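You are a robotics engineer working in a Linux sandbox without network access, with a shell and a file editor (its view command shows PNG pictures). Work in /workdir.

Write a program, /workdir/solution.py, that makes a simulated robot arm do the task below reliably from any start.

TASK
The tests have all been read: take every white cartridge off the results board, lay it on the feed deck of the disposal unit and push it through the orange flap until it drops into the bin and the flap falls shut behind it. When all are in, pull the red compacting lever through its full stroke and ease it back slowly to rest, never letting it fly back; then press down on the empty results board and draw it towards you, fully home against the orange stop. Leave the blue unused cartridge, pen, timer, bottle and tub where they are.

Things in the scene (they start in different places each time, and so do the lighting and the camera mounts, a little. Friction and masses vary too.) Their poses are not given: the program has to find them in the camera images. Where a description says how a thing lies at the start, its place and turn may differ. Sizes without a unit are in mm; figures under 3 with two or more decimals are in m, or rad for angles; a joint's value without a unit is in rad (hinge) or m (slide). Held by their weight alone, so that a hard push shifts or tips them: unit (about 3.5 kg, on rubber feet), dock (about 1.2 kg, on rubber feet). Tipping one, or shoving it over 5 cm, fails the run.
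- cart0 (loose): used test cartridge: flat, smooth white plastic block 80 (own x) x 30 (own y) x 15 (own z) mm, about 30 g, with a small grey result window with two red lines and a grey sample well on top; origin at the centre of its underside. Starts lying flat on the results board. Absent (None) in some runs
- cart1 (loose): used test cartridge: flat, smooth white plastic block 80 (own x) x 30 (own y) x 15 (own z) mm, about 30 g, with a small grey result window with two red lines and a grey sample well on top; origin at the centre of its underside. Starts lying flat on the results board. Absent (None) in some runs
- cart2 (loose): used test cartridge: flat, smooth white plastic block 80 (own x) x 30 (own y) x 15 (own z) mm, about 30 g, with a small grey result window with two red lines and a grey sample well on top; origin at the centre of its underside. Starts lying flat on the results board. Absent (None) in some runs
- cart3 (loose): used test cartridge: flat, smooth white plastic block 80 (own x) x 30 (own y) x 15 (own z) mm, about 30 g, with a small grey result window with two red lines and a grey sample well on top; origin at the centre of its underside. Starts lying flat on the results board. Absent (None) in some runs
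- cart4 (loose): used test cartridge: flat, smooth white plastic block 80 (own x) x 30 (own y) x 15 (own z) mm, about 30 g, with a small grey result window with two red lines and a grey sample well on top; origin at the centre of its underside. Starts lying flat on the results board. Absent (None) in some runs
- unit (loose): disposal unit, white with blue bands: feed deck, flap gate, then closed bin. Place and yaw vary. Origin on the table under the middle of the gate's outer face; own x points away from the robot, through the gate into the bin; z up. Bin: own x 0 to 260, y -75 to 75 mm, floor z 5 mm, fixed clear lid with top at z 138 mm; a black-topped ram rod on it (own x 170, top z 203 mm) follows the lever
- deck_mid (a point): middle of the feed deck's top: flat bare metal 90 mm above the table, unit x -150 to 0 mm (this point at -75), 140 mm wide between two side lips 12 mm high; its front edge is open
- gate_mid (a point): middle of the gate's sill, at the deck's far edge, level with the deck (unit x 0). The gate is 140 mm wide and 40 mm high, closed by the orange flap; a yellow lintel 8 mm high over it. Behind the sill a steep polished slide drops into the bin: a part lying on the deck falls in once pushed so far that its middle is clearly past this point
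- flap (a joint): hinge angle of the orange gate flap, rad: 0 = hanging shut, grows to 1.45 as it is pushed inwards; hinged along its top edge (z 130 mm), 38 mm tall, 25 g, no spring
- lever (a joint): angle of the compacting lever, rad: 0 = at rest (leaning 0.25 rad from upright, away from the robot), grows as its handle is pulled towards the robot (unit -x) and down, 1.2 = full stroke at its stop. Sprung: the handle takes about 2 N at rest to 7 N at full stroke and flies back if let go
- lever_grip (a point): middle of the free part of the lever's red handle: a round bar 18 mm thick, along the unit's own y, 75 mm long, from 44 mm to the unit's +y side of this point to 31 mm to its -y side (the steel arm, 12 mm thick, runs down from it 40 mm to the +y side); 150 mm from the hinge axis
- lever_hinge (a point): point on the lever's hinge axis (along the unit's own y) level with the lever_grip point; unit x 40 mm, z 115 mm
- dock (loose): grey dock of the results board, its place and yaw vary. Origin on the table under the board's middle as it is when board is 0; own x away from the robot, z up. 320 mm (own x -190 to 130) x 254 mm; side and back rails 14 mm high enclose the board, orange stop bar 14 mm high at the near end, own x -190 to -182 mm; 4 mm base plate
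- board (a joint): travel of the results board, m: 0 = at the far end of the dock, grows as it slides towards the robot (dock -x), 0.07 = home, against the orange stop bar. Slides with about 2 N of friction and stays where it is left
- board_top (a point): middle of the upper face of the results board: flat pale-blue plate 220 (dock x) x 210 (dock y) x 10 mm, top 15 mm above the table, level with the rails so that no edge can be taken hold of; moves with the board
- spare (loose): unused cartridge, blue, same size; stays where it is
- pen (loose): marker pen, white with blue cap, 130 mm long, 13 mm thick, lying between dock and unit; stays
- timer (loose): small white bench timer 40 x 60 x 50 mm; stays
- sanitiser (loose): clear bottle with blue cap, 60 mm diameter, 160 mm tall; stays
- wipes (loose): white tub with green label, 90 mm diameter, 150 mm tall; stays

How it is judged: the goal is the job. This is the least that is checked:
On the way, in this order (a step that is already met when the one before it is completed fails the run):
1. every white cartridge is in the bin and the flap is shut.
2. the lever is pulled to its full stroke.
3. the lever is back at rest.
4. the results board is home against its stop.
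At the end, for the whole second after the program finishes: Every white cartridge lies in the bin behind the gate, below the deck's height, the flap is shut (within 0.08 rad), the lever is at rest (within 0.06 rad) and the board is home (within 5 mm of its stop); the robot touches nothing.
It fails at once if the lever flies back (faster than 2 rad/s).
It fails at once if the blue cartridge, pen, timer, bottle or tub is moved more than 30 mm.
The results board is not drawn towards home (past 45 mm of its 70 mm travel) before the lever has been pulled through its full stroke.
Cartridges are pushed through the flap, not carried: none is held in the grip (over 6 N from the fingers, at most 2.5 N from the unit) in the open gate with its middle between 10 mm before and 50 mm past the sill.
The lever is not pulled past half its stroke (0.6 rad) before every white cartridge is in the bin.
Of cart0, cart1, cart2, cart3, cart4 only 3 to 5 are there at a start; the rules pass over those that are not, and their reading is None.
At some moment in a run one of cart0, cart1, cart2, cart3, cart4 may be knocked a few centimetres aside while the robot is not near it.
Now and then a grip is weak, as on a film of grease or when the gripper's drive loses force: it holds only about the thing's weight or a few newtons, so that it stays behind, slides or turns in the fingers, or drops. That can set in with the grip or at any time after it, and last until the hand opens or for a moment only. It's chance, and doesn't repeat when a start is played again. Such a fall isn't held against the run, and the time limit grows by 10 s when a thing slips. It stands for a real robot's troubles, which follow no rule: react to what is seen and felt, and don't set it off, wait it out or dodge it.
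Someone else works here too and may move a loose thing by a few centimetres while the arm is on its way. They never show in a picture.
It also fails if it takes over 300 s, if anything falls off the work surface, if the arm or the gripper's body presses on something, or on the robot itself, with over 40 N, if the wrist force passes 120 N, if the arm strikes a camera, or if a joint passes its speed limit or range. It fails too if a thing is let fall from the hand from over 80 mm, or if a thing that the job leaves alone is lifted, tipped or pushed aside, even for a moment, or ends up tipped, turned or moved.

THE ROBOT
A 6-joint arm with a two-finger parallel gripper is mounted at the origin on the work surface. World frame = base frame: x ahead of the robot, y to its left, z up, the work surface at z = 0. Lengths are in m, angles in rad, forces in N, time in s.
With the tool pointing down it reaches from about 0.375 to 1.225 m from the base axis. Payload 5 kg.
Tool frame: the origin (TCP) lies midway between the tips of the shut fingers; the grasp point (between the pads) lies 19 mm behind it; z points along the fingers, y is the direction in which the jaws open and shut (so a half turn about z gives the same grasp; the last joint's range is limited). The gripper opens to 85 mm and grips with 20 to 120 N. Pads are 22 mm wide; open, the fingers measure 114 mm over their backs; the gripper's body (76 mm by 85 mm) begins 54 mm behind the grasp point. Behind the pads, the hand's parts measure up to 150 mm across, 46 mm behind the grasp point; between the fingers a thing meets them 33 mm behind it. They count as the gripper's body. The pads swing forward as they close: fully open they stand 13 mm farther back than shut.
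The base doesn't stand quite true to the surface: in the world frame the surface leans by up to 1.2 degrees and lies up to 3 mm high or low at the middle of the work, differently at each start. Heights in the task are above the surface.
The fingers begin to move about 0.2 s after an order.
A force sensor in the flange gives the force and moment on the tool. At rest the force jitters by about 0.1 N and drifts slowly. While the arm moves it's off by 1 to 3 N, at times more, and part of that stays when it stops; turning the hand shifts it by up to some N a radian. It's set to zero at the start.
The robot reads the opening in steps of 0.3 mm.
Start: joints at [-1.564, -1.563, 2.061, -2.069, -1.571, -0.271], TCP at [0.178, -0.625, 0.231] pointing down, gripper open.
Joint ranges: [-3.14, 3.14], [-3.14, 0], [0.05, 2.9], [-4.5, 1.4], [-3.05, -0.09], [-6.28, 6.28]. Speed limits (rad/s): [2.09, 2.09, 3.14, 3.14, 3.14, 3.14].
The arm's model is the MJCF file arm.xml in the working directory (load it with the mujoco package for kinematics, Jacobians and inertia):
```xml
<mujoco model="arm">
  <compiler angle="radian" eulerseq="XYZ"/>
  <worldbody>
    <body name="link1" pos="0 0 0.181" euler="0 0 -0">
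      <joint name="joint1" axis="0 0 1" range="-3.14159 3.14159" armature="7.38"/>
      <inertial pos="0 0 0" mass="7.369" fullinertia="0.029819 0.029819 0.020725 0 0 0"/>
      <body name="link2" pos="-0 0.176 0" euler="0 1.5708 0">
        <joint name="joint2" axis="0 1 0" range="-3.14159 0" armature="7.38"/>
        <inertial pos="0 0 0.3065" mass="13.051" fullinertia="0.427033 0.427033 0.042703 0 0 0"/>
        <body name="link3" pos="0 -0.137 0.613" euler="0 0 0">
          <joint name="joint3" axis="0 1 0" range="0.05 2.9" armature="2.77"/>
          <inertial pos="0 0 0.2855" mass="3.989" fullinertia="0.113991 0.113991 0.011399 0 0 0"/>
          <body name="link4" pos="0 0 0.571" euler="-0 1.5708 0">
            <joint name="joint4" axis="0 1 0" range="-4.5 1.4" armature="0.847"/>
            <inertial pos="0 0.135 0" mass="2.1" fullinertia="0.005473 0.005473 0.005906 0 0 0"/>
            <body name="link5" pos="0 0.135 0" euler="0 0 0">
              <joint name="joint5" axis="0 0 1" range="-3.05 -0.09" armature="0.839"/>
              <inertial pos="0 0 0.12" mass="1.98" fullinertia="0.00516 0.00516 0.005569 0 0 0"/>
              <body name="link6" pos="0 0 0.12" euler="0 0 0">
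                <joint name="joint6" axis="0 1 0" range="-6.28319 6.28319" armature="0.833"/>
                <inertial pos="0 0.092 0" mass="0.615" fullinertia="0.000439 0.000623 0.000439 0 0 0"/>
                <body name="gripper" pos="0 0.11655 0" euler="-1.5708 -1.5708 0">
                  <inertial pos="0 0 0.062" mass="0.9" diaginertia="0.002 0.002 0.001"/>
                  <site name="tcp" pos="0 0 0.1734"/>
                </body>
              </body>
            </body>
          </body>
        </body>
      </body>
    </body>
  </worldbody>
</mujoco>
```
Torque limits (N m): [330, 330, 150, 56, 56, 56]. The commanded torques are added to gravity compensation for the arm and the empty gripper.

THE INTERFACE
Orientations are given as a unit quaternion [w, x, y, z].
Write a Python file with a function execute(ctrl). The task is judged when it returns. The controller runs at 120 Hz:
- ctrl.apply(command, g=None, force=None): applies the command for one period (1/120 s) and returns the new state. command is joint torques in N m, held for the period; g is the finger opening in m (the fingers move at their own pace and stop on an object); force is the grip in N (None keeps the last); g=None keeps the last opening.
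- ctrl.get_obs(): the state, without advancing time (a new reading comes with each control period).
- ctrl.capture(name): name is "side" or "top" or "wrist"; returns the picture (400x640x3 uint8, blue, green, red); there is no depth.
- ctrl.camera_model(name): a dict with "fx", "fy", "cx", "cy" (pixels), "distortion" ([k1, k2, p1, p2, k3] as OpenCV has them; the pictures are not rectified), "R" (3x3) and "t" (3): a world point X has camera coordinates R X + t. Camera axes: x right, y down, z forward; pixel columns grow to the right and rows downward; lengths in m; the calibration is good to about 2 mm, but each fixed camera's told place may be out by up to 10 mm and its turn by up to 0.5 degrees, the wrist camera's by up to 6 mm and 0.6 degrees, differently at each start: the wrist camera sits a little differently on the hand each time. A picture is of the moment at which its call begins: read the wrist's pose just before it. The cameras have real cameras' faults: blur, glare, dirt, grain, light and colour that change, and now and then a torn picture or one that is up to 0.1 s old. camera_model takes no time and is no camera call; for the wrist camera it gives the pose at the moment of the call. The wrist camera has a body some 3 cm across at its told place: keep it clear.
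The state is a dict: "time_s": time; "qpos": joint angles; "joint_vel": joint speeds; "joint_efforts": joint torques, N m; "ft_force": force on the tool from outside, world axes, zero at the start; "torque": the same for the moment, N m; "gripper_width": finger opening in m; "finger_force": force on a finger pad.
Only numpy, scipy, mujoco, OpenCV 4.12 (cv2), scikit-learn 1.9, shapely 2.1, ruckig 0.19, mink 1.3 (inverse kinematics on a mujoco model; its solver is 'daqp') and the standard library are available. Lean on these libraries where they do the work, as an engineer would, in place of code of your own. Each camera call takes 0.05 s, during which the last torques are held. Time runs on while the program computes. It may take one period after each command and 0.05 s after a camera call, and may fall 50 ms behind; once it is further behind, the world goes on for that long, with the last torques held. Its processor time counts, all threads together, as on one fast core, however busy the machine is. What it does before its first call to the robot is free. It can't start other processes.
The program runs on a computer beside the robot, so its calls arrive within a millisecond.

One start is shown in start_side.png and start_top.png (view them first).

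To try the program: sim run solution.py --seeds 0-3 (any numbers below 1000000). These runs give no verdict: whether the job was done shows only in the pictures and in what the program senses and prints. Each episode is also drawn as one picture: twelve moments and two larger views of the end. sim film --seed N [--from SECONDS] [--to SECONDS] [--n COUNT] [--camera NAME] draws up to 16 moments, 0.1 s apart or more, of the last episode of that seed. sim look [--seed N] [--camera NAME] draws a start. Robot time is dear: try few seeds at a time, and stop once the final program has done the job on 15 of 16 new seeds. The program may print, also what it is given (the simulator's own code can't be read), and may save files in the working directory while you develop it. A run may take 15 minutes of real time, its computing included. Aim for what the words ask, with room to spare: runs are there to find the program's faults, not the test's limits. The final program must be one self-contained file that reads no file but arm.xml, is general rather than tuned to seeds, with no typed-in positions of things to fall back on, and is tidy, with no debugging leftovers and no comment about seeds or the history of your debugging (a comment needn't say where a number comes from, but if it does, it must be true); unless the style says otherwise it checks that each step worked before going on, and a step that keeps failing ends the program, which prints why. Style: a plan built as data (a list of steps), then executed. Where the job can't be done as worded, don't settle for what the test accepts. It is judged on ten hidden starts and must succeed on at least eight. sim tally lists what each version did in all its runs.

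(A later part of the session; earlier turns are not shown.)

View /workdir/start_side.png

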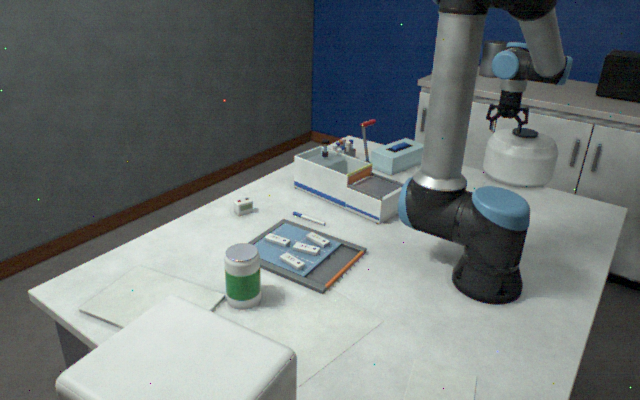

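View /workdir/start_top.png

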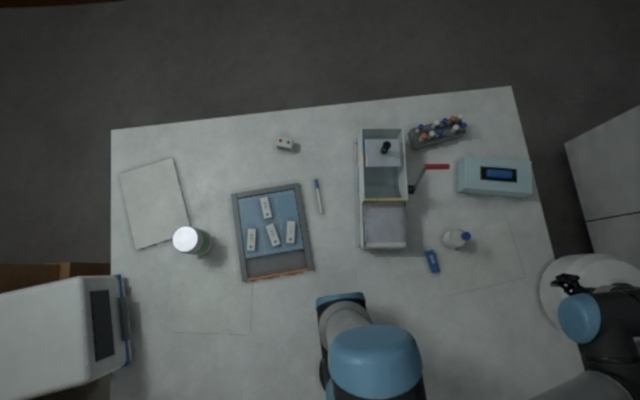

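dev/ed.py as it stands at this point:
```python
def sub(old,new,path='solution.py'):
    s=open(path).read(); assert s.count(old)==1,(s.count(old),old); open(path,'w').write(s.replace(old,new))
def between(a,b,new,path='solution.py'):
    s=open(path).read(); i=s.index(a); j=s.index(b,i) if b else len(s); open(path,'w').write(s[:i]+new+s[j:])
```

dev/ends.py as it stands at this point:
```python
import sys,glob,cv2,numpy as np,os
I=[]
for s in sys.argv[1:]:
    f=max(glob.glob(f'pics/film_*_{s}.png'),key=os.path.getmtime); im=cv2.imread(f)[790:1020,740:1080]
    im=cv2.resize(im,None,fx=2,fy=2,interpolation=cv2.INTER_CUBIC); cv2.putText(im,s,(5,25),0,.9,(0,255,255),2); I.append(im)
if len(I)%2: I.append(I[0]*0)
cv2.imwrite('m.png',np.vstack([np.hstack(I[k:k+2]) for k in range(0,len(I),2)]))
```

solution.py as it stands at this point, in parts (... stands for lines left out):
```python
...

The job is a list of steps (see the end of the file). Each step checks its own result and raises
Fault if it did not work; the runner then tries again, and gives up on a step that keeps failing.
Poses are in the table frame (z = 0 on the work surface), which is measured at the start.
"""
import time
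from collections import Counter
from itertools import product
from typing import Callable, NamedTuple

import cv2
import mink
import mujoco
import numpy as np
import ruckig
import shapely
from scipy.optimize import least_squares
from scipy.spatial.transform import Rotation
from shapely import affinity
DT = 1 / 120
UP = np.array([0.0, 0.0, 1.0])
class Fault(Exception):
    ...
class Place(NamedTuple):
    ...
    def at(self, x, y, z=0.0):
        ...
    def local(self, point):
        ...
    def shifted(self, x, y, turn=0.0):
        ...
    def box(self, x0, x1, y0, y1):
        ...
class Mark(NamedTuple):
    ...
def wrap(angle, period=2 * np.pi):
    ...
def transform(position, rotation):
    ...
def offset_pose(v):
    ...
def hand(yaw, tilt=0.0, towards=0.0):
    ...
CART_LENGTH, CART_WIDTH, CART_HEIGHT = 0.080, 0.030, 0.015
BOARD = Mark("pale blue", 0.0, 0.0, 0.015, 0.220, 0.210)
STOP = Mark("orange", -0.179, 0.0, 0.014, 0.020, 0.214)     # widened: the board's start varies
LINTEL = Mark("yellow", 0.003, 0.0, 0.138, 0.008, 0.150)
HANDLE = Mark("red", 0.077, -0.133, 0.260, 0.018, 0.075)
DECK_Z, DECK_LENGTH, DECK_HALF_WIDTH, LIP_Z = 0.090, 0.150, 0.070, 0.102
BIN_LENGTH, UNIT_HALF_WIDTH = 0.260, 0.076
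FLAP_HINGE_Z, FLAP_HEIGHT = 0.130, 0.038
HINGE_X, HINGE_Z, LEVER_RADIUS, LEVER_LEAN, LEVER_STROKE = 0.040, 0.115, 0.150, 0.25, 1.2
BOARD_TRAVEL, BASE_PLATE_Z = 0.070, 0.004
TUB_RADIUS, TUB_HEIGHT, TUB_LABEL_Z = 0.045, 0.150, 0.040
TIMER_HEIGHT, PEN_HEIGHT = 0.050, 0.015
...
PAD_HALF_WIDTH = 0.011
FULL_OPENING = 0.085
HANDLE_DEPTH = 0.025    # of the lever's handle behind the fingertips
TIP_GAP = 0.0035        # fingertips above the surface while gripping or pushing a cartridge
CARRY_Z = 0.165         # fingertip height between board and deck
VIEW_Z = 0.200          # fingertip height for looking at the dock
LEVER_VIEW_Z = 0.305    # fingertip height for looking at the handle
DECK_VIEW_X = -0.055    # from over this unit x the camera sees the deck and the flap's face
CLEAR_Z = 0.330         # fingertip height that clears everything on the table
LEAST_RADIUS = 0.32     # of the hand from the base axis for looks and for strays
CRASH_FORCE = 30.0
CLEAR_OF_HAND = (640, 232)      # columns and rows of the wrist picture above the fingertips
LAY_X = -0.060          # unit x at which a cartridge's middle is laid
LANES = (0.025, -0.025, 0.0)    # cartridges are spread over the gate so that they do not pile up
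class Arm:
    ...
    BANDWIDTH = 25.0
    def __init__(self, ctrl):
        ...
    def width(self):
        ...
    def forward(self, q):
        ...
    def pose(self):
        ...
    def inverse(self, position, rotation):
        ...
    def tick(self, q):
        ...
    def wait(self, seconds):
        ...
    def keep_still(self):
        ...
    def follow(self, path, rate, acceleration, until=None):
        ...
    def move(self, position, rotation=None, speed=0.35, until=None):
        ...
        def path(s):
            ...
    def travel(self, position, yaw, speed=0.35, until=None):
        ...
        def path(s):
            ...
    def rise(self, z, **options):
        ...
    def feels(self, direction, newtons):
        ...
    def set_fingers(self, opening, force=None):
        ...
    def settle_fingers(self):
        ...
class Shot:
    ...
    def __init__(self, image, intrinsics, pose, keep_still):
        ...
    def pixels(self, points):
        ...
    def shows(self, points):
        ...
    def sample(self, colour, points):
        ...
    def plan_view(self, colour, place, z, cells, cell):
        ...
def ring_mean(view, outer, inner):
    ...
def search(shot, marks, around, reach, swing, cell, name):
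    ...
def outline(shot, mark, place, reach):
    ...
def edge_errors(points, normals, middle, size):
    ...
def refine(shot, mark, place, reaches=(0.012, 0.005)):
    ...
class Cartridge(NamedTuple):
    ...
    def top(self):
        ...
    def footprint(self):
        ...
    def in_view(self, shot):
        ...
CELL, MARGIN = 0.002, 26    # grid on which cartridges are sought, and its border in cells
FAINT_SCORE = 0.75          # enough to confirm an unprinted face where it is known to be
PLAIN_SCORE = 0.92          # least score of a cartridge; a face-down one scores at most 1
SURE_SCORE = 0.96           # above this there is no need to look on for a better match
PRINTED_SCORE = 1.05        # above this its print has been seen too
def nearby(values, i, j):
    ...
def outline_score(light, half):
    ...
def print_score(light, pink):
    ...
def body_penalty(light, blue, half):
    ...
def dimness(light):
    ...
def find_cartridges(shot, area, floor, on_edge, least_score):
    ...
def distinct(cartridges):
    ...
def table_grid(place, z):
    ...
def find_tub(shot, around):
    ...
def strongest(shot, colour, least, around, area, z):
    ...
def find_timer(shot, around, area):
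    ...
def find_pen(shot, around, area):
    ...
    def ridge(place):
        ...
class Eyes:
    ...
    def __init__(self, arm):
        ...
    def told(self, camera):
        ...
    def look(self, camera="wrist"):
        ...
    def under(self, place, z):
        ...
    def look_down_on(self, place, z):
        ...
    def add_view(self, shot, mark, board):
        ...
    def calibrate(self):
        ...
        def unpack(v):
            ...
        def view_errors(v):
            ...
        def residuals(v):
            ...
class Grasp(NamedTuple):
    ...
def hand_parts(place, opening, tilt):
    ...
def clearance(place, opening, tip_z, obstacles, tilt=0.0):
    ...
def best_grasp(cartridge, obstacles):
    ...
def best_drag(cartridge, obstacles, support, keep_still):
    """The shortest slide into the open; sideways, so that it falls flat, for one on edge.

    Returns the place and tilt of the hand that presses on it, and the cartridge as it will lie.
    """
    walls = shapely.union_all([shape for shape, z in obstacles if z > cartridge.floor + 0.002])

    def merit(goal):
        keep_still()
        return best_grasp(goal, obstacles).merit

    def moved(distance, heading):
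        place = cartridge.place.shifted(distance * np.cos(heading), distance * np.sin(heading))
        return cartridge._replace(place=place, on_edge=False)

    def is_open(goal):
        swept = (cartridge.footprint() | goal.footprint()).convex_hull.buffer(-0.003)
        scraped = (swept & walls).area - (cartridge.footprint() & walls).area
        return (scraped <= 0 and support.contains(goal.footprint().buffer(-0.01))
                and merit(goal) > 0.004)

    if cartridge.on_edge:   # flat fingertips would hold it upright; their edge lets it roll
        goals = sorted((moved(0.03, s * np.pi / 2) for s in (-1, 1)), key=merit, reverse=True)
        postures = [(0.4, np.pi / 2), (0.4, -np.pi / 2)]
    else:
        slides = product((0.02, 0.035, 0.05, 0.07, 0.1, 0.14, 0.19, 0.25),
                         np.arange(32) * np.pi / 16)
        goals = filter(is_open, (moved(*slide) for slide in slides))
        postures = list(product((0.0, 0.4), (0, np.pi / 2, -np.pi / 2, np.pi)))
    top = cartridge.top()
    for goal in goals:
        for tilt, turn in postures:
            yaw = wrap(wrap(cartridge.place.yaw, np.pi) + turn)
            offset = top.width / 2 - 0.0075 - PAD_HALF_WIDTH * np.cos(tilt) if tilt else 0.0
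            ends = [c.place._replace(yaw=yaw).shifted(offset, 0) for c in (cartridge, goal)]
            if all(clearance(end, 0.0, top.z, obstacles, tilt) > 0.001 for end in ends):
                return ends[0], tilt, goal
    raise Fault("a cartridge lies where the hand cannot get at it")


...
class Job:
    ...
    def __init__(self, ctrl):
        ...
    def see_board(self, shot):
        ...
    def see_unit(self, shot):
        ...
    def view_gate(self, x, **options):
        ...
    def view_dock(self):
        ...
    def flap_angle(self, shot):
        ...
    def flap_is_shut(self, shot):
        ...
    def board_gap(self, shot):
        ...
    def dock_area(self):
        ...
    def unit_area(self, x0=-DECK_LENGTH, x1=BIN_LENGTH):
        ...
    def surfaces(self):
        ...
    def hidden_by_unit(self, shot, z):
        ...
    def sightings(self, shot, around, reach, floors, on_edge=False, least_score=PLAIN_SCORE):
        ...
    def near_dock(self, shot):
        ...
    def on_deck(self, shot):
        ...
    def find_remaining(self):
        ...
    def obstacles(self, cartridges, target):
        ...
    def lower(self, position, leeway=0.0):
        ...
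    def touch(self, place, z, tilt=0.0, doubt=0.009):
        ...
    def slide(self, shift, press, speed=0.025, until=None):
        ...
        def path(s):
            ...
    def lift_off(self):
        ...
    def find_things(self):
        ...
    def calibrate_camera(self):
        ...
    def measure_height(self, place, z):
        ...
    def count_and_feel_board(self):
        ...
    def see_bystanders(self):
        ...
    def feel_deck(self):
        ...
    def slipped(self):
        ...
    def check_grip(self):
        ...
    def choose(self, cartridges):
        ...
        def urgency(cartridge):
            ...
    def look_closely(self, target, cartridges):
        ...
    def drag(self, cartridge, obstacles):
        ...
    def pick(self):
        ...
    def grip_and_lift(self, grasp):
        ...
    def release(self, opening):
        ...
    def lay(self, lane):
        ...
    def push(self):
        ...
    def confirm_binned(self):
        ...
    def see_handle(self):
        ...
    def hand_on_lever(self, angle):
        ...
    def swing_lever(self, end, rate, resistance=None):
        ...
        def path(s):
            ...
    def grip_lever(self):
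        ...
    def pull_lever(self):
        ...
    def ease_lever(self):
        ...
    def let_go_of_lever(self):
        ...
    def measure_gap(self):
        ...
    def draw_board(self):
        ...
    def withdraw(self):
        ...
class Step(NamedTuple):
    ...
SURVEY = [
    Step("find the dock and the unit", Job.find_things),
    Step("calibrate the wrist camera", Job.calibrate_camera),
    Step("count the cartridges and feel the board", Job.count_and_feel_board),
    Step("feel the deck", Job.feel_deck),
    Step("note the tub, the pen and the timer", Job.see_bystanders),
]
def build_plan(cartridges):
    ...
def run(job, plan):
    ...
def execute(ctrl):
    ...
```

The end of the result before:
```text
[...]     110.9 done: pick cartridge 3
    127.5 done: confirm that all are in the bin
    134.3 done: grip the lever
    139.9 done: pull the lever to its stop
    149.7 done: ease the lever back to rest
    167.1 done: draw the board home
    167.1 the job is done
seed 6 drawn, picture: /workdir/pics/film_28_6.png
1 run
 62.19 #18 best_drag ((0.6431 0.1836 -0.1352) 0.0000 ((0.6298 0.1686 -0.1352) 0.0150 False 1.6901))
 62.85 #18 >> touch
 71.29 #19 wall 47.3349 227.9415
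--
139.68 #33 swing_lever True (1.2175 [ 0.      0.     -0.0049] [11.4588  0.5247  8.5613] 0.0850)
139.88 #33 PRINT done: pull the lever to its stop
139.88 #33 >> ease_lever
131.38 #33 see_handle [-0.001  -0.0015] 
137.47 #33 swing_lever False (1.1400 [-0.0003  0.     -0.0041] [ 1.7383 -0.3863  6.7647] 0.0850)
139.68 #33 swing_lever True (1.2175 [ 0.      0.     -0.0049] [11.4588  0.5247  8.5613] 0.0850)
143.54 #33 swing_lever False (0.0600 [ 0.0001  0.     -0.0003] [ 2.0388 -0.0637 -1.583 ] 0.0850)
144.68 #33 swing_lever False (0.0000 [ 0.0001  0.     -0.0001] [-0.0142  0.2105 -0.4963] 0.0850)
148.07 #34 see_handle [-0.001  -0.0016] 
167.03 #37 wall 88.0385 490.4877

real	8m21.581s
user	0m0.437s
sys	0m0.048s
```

```bash
cd /workdir; uptime; cat > dev/tip.py <<'E'
import mujoco,numpy as np
for tilt in (0,.4,-.4):
  for mu in (.2,.3,.45,.7):
    m=mujoco.MjModel.from_xml_string(f'''<mujoco><compiler angle="radian"/><option timestep="0.001" cone="elliptic" impratio="10" integrator="implicitfast"/><default><geom solref="0.004 1"/></default><worldbody><geom type="plane" size="1 1 1" friction="{mu}"/>
    <body pos="0 0 .015"><freejoint/><geom type="box" size=".04 .0075 .015" mass=".03" friction="{mu}"/></body>
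    <body pos="0 {np.sign(tilt)*.0101} {.0301+.011*abs(np.sin(tilt))}" gravcomp="1"><joint name="y" type="slide" axis="0 1 0"/><joint name="z" type="slide" axis="0 0 1" damping="2000" range="-.005 .005"/><body euler="{tilt} 0 0" gravcomp="1"><geom type="box" size=".007 .011 .02" pos="0 0 .02" mass="2" friction="0.8"/></body></body>
    </worldbody><actuator><position joint="y" kp="20000" kv="400"/><motor joint="z"/></actuator></mujoco>''')
    d=mujoco.MjData(m)
    for k in range(3000):
        d.ctrl[:]=min(.03,max(0,k-300)*.000025),(-4 if k<1800 else 20); mujoco.mj_step(m,d)
    print('tilt',tilt,'mu',mu,'flat' if d.qpos[2]<.009 else 'ON EDGE','y %.0f'%(d.qpos[1]*1e3))
E
python dev/tip.py; sim film --seed 6 --from 135 --to 146 --n 8 --camera wrist
```

```text
 10:59:36 up  5:13,  0 users,  load average: 0.54, 0.78, 0.45
tilt 0 mu 0.2 ON EDGE y 30
tilt 0 mu 0.3 ON EDGE y 30
tilt 0 mu 0.45 ON EDGE y 29
tilt 0 mu 0.7 flat y 23
tilt 0.4 mu 0.2 ON EDGE y 29
tilt 0.4 mu 0.3 ON EDGE y -1
tilt 0.4 mu 0.45 ON EDGE y 0
tilt 0.4 mu 0.7 ON EDGE y 0
tilt -0.4 mu 0.2 ON EDGE y 29
tilt -0.4 mu 0.3 flat y 23
tilt -0.4 mu 0.45 flat y 23
tilt -0.4 mu 0.7 flat y 23
picture: /workdir/pics/part_2_6.png
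```

```bash
cd /workdir; cat > dev/e18.py <<'E'
from ed import *
between('''    if cartridge.on_edge:   # flat''','''    raise Fault("a cartridge lies where''','''    if cartridge.on_edge:   # flat fingertips would hold it upright; leaning its way lets it roll
        options = sorted(((moved(0.03, turn), 0.4, turn) for turn in (np.pi / 2, -np.pi / 2)),
                         key=lambda option: -merit(option[0]))
    else:
        slides = product((0.02, 0.035, 0.05, 0.07, 0.1, 0.14, 0.19, 0.25),
                         np.arange(32) * np.pi / 16)
        options = ((goal, tilt, turn) for goal in filter(is_open, starmap(moved, slides))
                   for tilt, turn in product((0.0, 0.4), (0, np.pi / 2, -np.pi / 2, np.pi)))
    top = cartridge.top()
    for goal, tilt, turn in options:
        yaw = wrap(cartridge.place.yaw + turn)
        offset = top.width / 2 - 0.0075 - PAD_HALF_WIDTH * np.cos(tilt) if tilt else 0.0
        ends = [c.place._replace(yaw=yaw).shifted(offset, 0) for c in (cartridge, goal)]
        if all(clearance(end, 0.0, top.z, obstacles, tilt) > 0.001 for end in ends):
            return ends[0], tilt, goal
''')
sub('import product','import product, starmap')
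E
python dev/e18.py; python -m py_compile solution.py && md5sum solution.py; time sim run solution.py --seeds 100-103 > dev/f1.txt 2>&1; grep -v "done: " dev/f1.txt
```

View /workdir/pics/part_2_6.png

```text
3e53d8396d318396654aeafc72862486  solution.py
seed 100: ran (170.0 s, 0.15 s of it while the program computed)
  peaks (forces smoothed over 0.04 s; joint_speed as a share of its limit): {'wrist_N': 16.71, 'joint_speed': 0.5}; upsets: ['cart4 knocked at 8.7 s']
  printed:
    the job is done
seed 101: ran (166.89 s, 0.26 s of it while the program computed)
  peaks (forces smoothed over 0.04 s; joint_speed as a share of its limit): {'wrist_N': 16.23, 'joint_speed': 0.5}; upsets: ['cart1 knocked at 32.5 s']
  printed:
    the job is done
seed 102: ran (149.32 s, 0.2 s of it while the program computed)
  peaks (forces smoothed over 0.04 s; joint_speed as a share of its limit): {'wrist_N': 15.8, 'joint_speed': 0.5}; upsets: ['cart2 knocked at 11.6 s', 'unit was moved 26 mm at 21.6 s']
  printed:
    the job is done
seed 103: ran (151.74 s, 0.05 s of it while the program computed)
  peaks (forces smoothed over 0.04 s; joint_speed as a share of its limit): {'wrist_N': 16.9, 'joint_speed': 0.49}; upsets: ['unit was moved 18 mm at 21.5 s', 'cart3 knocked at 25.0 s']
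  printed:
    the job is done
seed 100 drawn, picture: /workdir/pics/film_32_100.png
seed 101 drawn, picture: /workdir/pics/film_32_101.png
seed 102 drawn, picture: /workdir/pics/film_32_102.png
seed 103 drawn, picture: /workdir/pics/film_32_103.png
4 run

real	7m37.938s
user	0m0.045s
sys	0m0.015s
```

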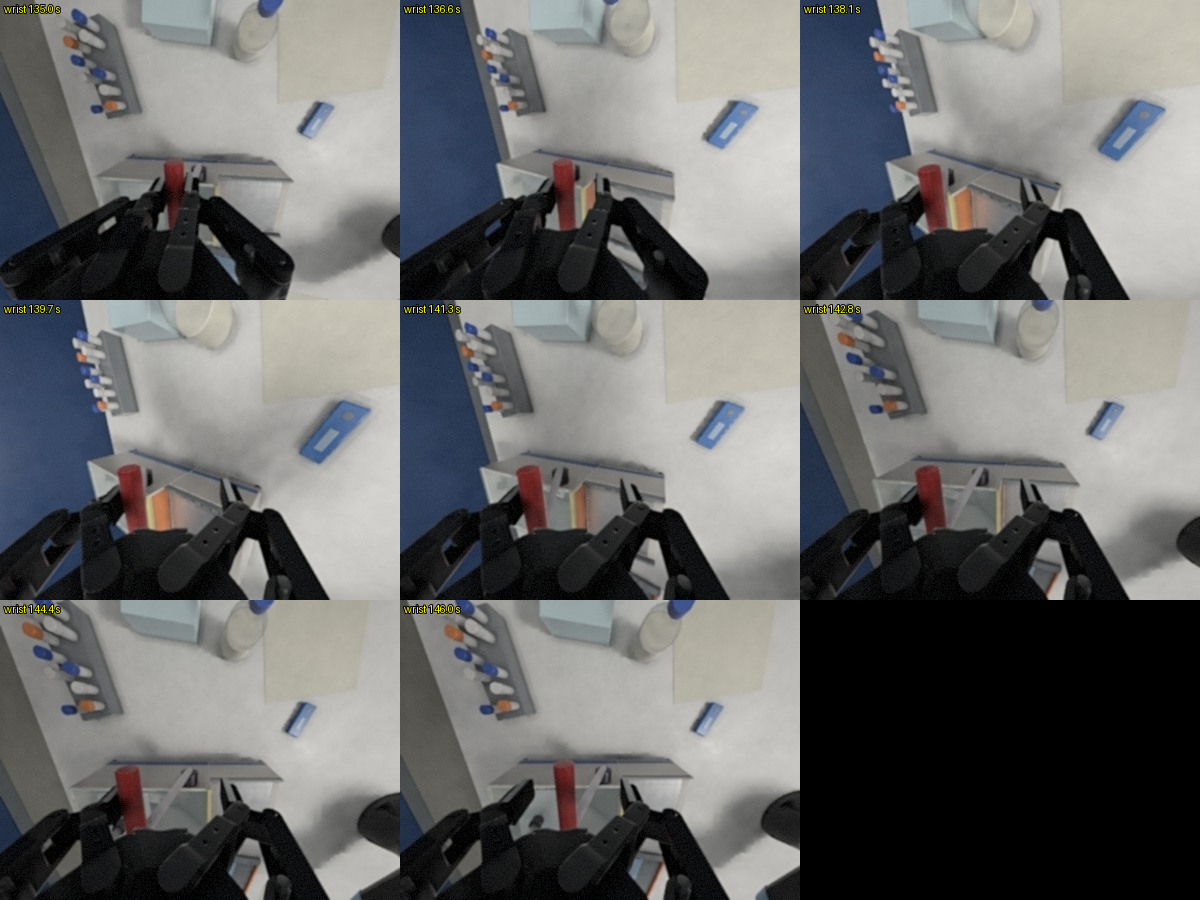

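```bash
cd /workdir; sim run solution.py --seeds 104-107 > dev/f2.txt 2>&1; grep -v -E "done: |drawn" dev/f2.txt; sed -i 's/\[790:1020,740:1080\]/[675:1125]/; s/im=cv2.resize(im,None,fx=2,fy=2,interpolation=cv2.INTER_CUBIC)/im=np.hstack([im[30:330,130:470],im[90:390,680:1100]])/' dev/ends.py; python dev/ends.py 100 101 102 103 104 105 106 107
```

View /workdir/m.png

```text
seed 104: ran (161.54 s, 0.05 s of it while the program computed)
  peaks (forces smoothed over 0.04 s; joint_speed as a share of its limit): {'wrist_N': 16.26, 'joint_speed': 0.5}; upsets: ['cart0 knocked at 31.0 s']
  printed:
    failed: pick cartridge 2: the grip went slack, so the cartridge was put down again
    the job is done
seed 105: ran (129.47 s, 0.18 s of it while the program computed)
  peaks (forces smoothed over 0.04 s; joint_speed as a share of its limit): {'wrist_N': 17.22, 'joint_speed': 0.49}; upsets: ['unit was moved 29 mm at 22.0 s', 'cart2 knocked at 31.1 s']
  printed:
    the job is done
seed 106: ran (155.99 s, 0.25 s of it while the program computed)
  peaks (forces smoothed over 0.04 s; joint_speed as a share of its limit): {'wrist_N': 18.29, 'joint_speed': 0.5}; upsets: ['cart1 knocked at 48.1 s']
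  printed:
    the job is done
seed 107: ran (134.16 s, 0.15 s of it while the program computed)
  peaks (forces smoothed over 0.04 s; joint_speed as a share of its limit): {'wrist_N': 16.14, 'joint_speed': 0.5}; upsets: ['cart3 knocked at 58.6 s']
  printed:
    the job is done
4 run
```

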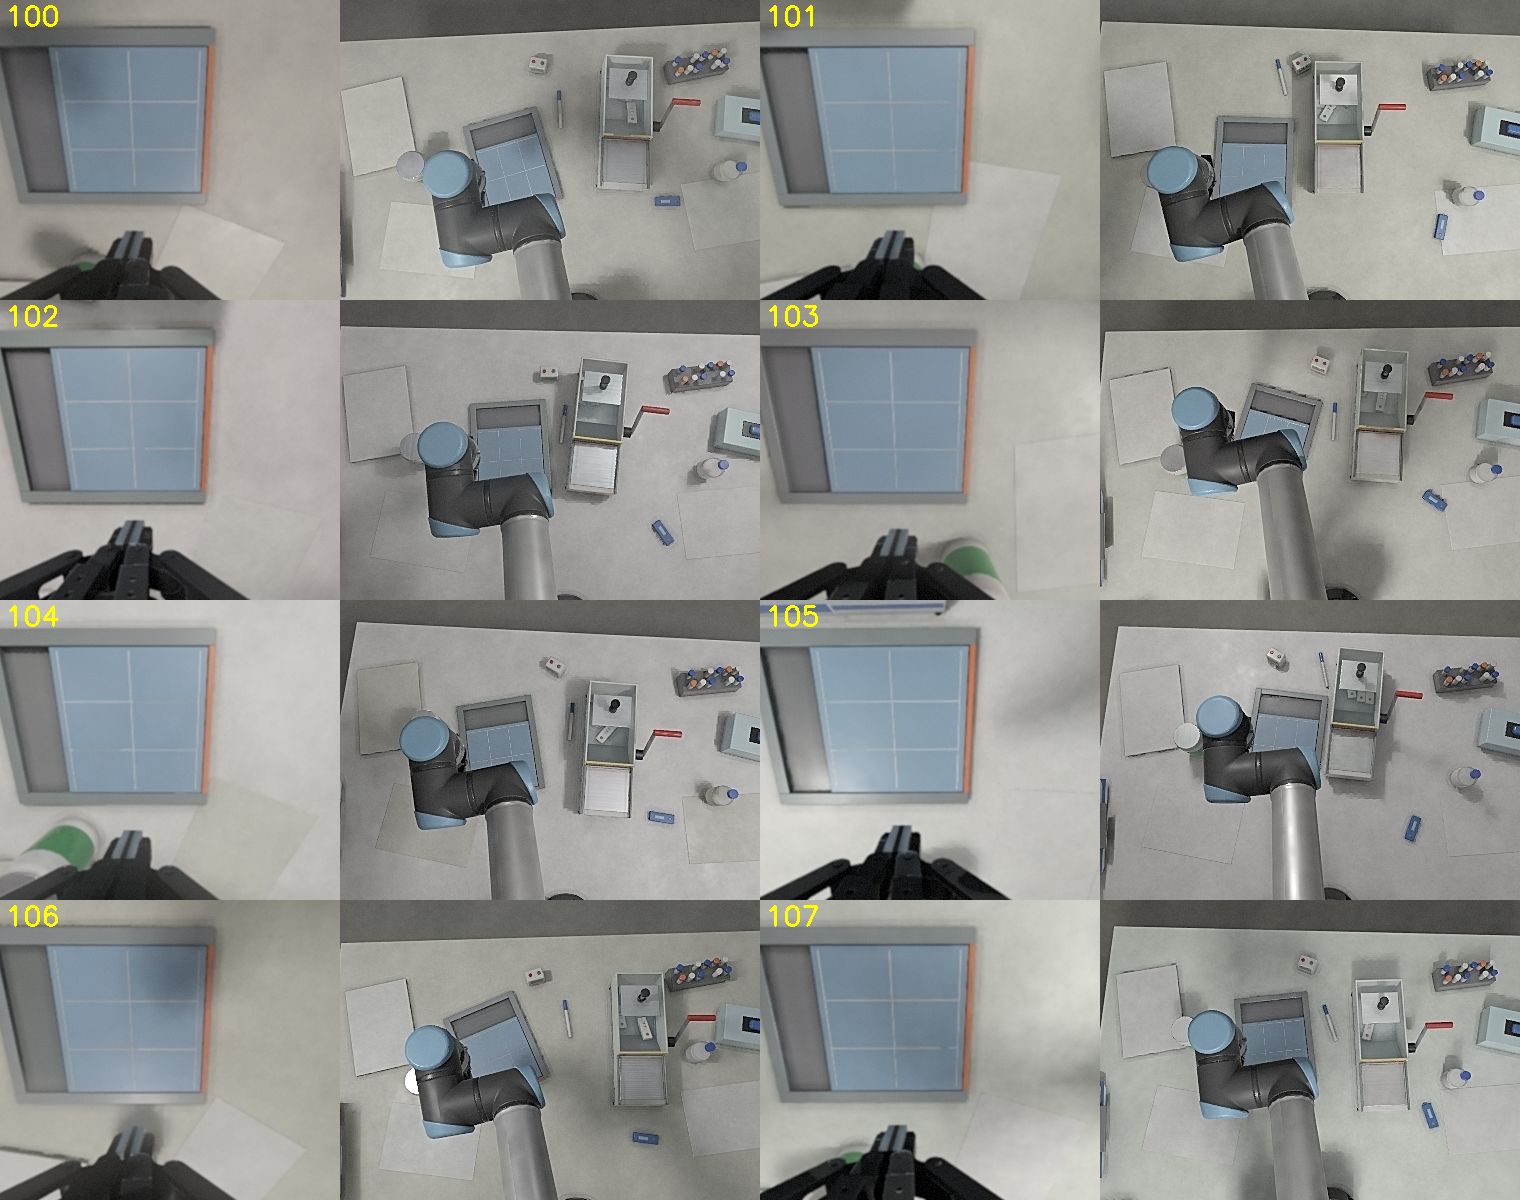

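```bash
cd /workdir; sim run solution.py --seeds 108-111 > dev/f3.txt 2>&1; grep -v -E "done: |drawn" dev/f3.txt; if [ $(grep -c "the job is done" dev/f3.txt) -eq 4 ]; then sim run solution.py --seeds 112-115 > dev/f4.txt 2>&1; grep -v -E "done: |drawn" dev/f4.txt; python dev/ends.py 108 109 110 111 112 113 114 115; else python dev/ends.py 108 109 110 111; fi; sim tally
```

View /workdir/m.png

```text
seed 108: ran (150.02 s, 0.15 s of it while the program computed)
  peaks (forces smoothed over 0.04 s; joint_speed as a share of its limit): {'wrist_N': 16.46, 'joint_speed': 0.51}; upsets: ['unit was moved 27 mm at 20.9 s', 'cart1 knocked at 57.6 s']
  printed:
    the job is done
seed 109: ran (169.67 s, 0.05 s of it while the program computed)
  peaks (forces smoothed over 0.04 s; joint_speed as a share of its limit): {'wrist_N': 16.11, 'joint_speed': 0.51}
  printed:
    the job is done
seed 110: ran (159.62 s, 0.15 s of it while the program computed)
  peaks (forces smoothed over 0.04 s; joint_speed as a share of its limit): {'wrist_N': 16.86, 'joint_speed': 0.5}; upsets: ['cart2 knocked at 52.1 s']
  printed:
    failed: pick cartridge 4: the grip went slack, so the cartridge was put down again
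    the job is done
seed 111: ran (194.62 s, 0.05 s of it while the program computed)
  peaks (forces smoothed over 0.04 s; joint_speed as a share of its limit): {'wrist_N': 15.81, 'joint_speed': 0.49}; upsets: ['cart0 knocked at 13.7 s']
  printed:
    failed: pick cartridge 3: the cartridge slipped from the fingers
    the job is done
4 run
seed 112: ran (153.74 s, 0.1 s of it while the program computed)
  peaks (forces smoothed over 0.04 s; joint_speed as a share of its limit): {'wrist_N': 16.22, 'joint_speed': 0.49}; upsets: ['cart1 knocked at 57.4 s']
  printed:
    the job is done
seed 113: ran (152.73 s)
  peaks (forces smoothed over 0.04 s; joint_speed as a share of its limit): {'wrist_N': 16.63, 'joint_speed': 0.5}
  printed:
    the job is done
seed 114: ran (154.42 s)
  peaks (forces smoothed over 0.04 s; joint_speed as a share of its limit): {'wrist_N': 16.68, 'joint_speed': 0.5}; upsets: ['cart1 knocked at 9.5 s']
  printed:
    failed: pick cartridge 2: the cartridge slipped from the fingers
    the job is done
seed 115: ran (148.1 s)
  peaks (forces smoothed over 0.04 s; joint_speed as a share of its limit): {'wrist_N': 16.76, 'joint_speed': 0.53}; upsets: ['cart0 knocked at 38.2 s']
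  printed:
    the job is done
4 run
versions 1-2: 5 runs
version 3, dev/logged.py: 1 runs, on seeds 1; peak wrist force 6 N, highest fall 18 mm, largest shift of a thing to be left alone 0 mm
version 4, dev/logged.py: 2 runs, on seeds 2-3; peak wrist force 6 N, highest fall 19 mm, largest shift of a thing to be left alone 0 mm
version 5, dev/logged.py: 2 runs, on seeds 2-3; peak wrist force 22 N, highest fall 20 mm, largest shift of a thing to be left alone 0 mm
version 6, dev/logged.py: 4 runs, on seeds 4-7; peak wrist force 16 N, highest fall 20 mm, largest shift of a thing to be left alone 0 mm
version 7, dev/logged.py: 4 runs, on seeds 4-5,7-8; peak wrist force 17 N, highest fall 20 mm, largest shift of a thing to be left alone 0 mm
version 8, dev/logged.py: 2 runs, on seeds 9-10; peak wrist force 16 N, highest fall 125 mm, largest shift of a thing to be left alone 0 mm
version 9, dev/logged.py: 3 runs, on seeds 9,11-12; peak wrist force 17 N, highest fall 132 mm, largest shift of a thing to be left alone 1 mm
version 10, dev/logged.py: 2 runs, on seeds 11,13; peak wrist force 17 N, highest fall 119 mm, largest shift of a thing to be left alone 10 mm
version 11, dev/logged.py: 1 runs, on seeds 11; peak wrist force 6 N, highest fall 132 mm, largest shift of a thing to be left alone 0 mm
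version 12, dev/logged.py: 1 runs, on seeds 11; peak wrist force 6 N, highest fall 132 mm, largest shift of a thing to be left alone 0 mm
version 13, dev/logged.py: 1 runs, on seeds 6; peak wrist force 18 N, highest fall 31 mm, largest shift of a thing to be left alone 0 mm
version 14, solution.py as it stands: 16 runs, on seeds 100-115; peak wrist force 18 N, highest fall 21 mm, largest shift of a thing to be left alone 0 mm
```

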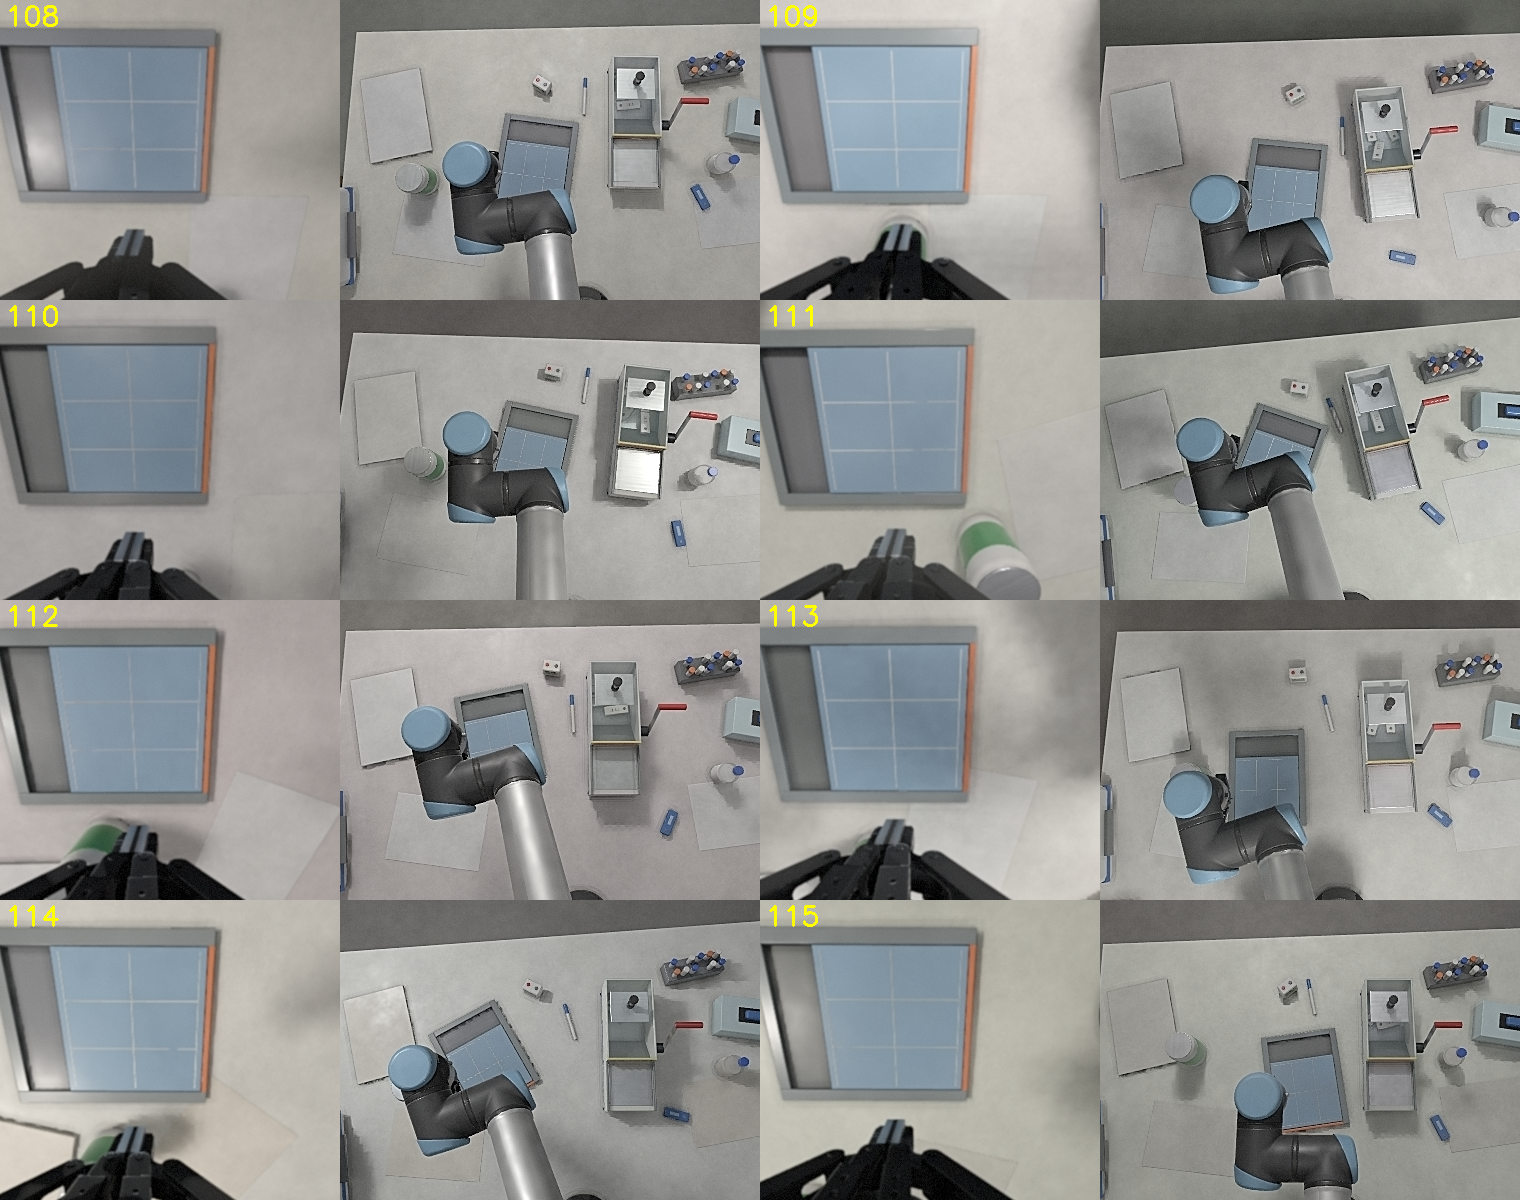

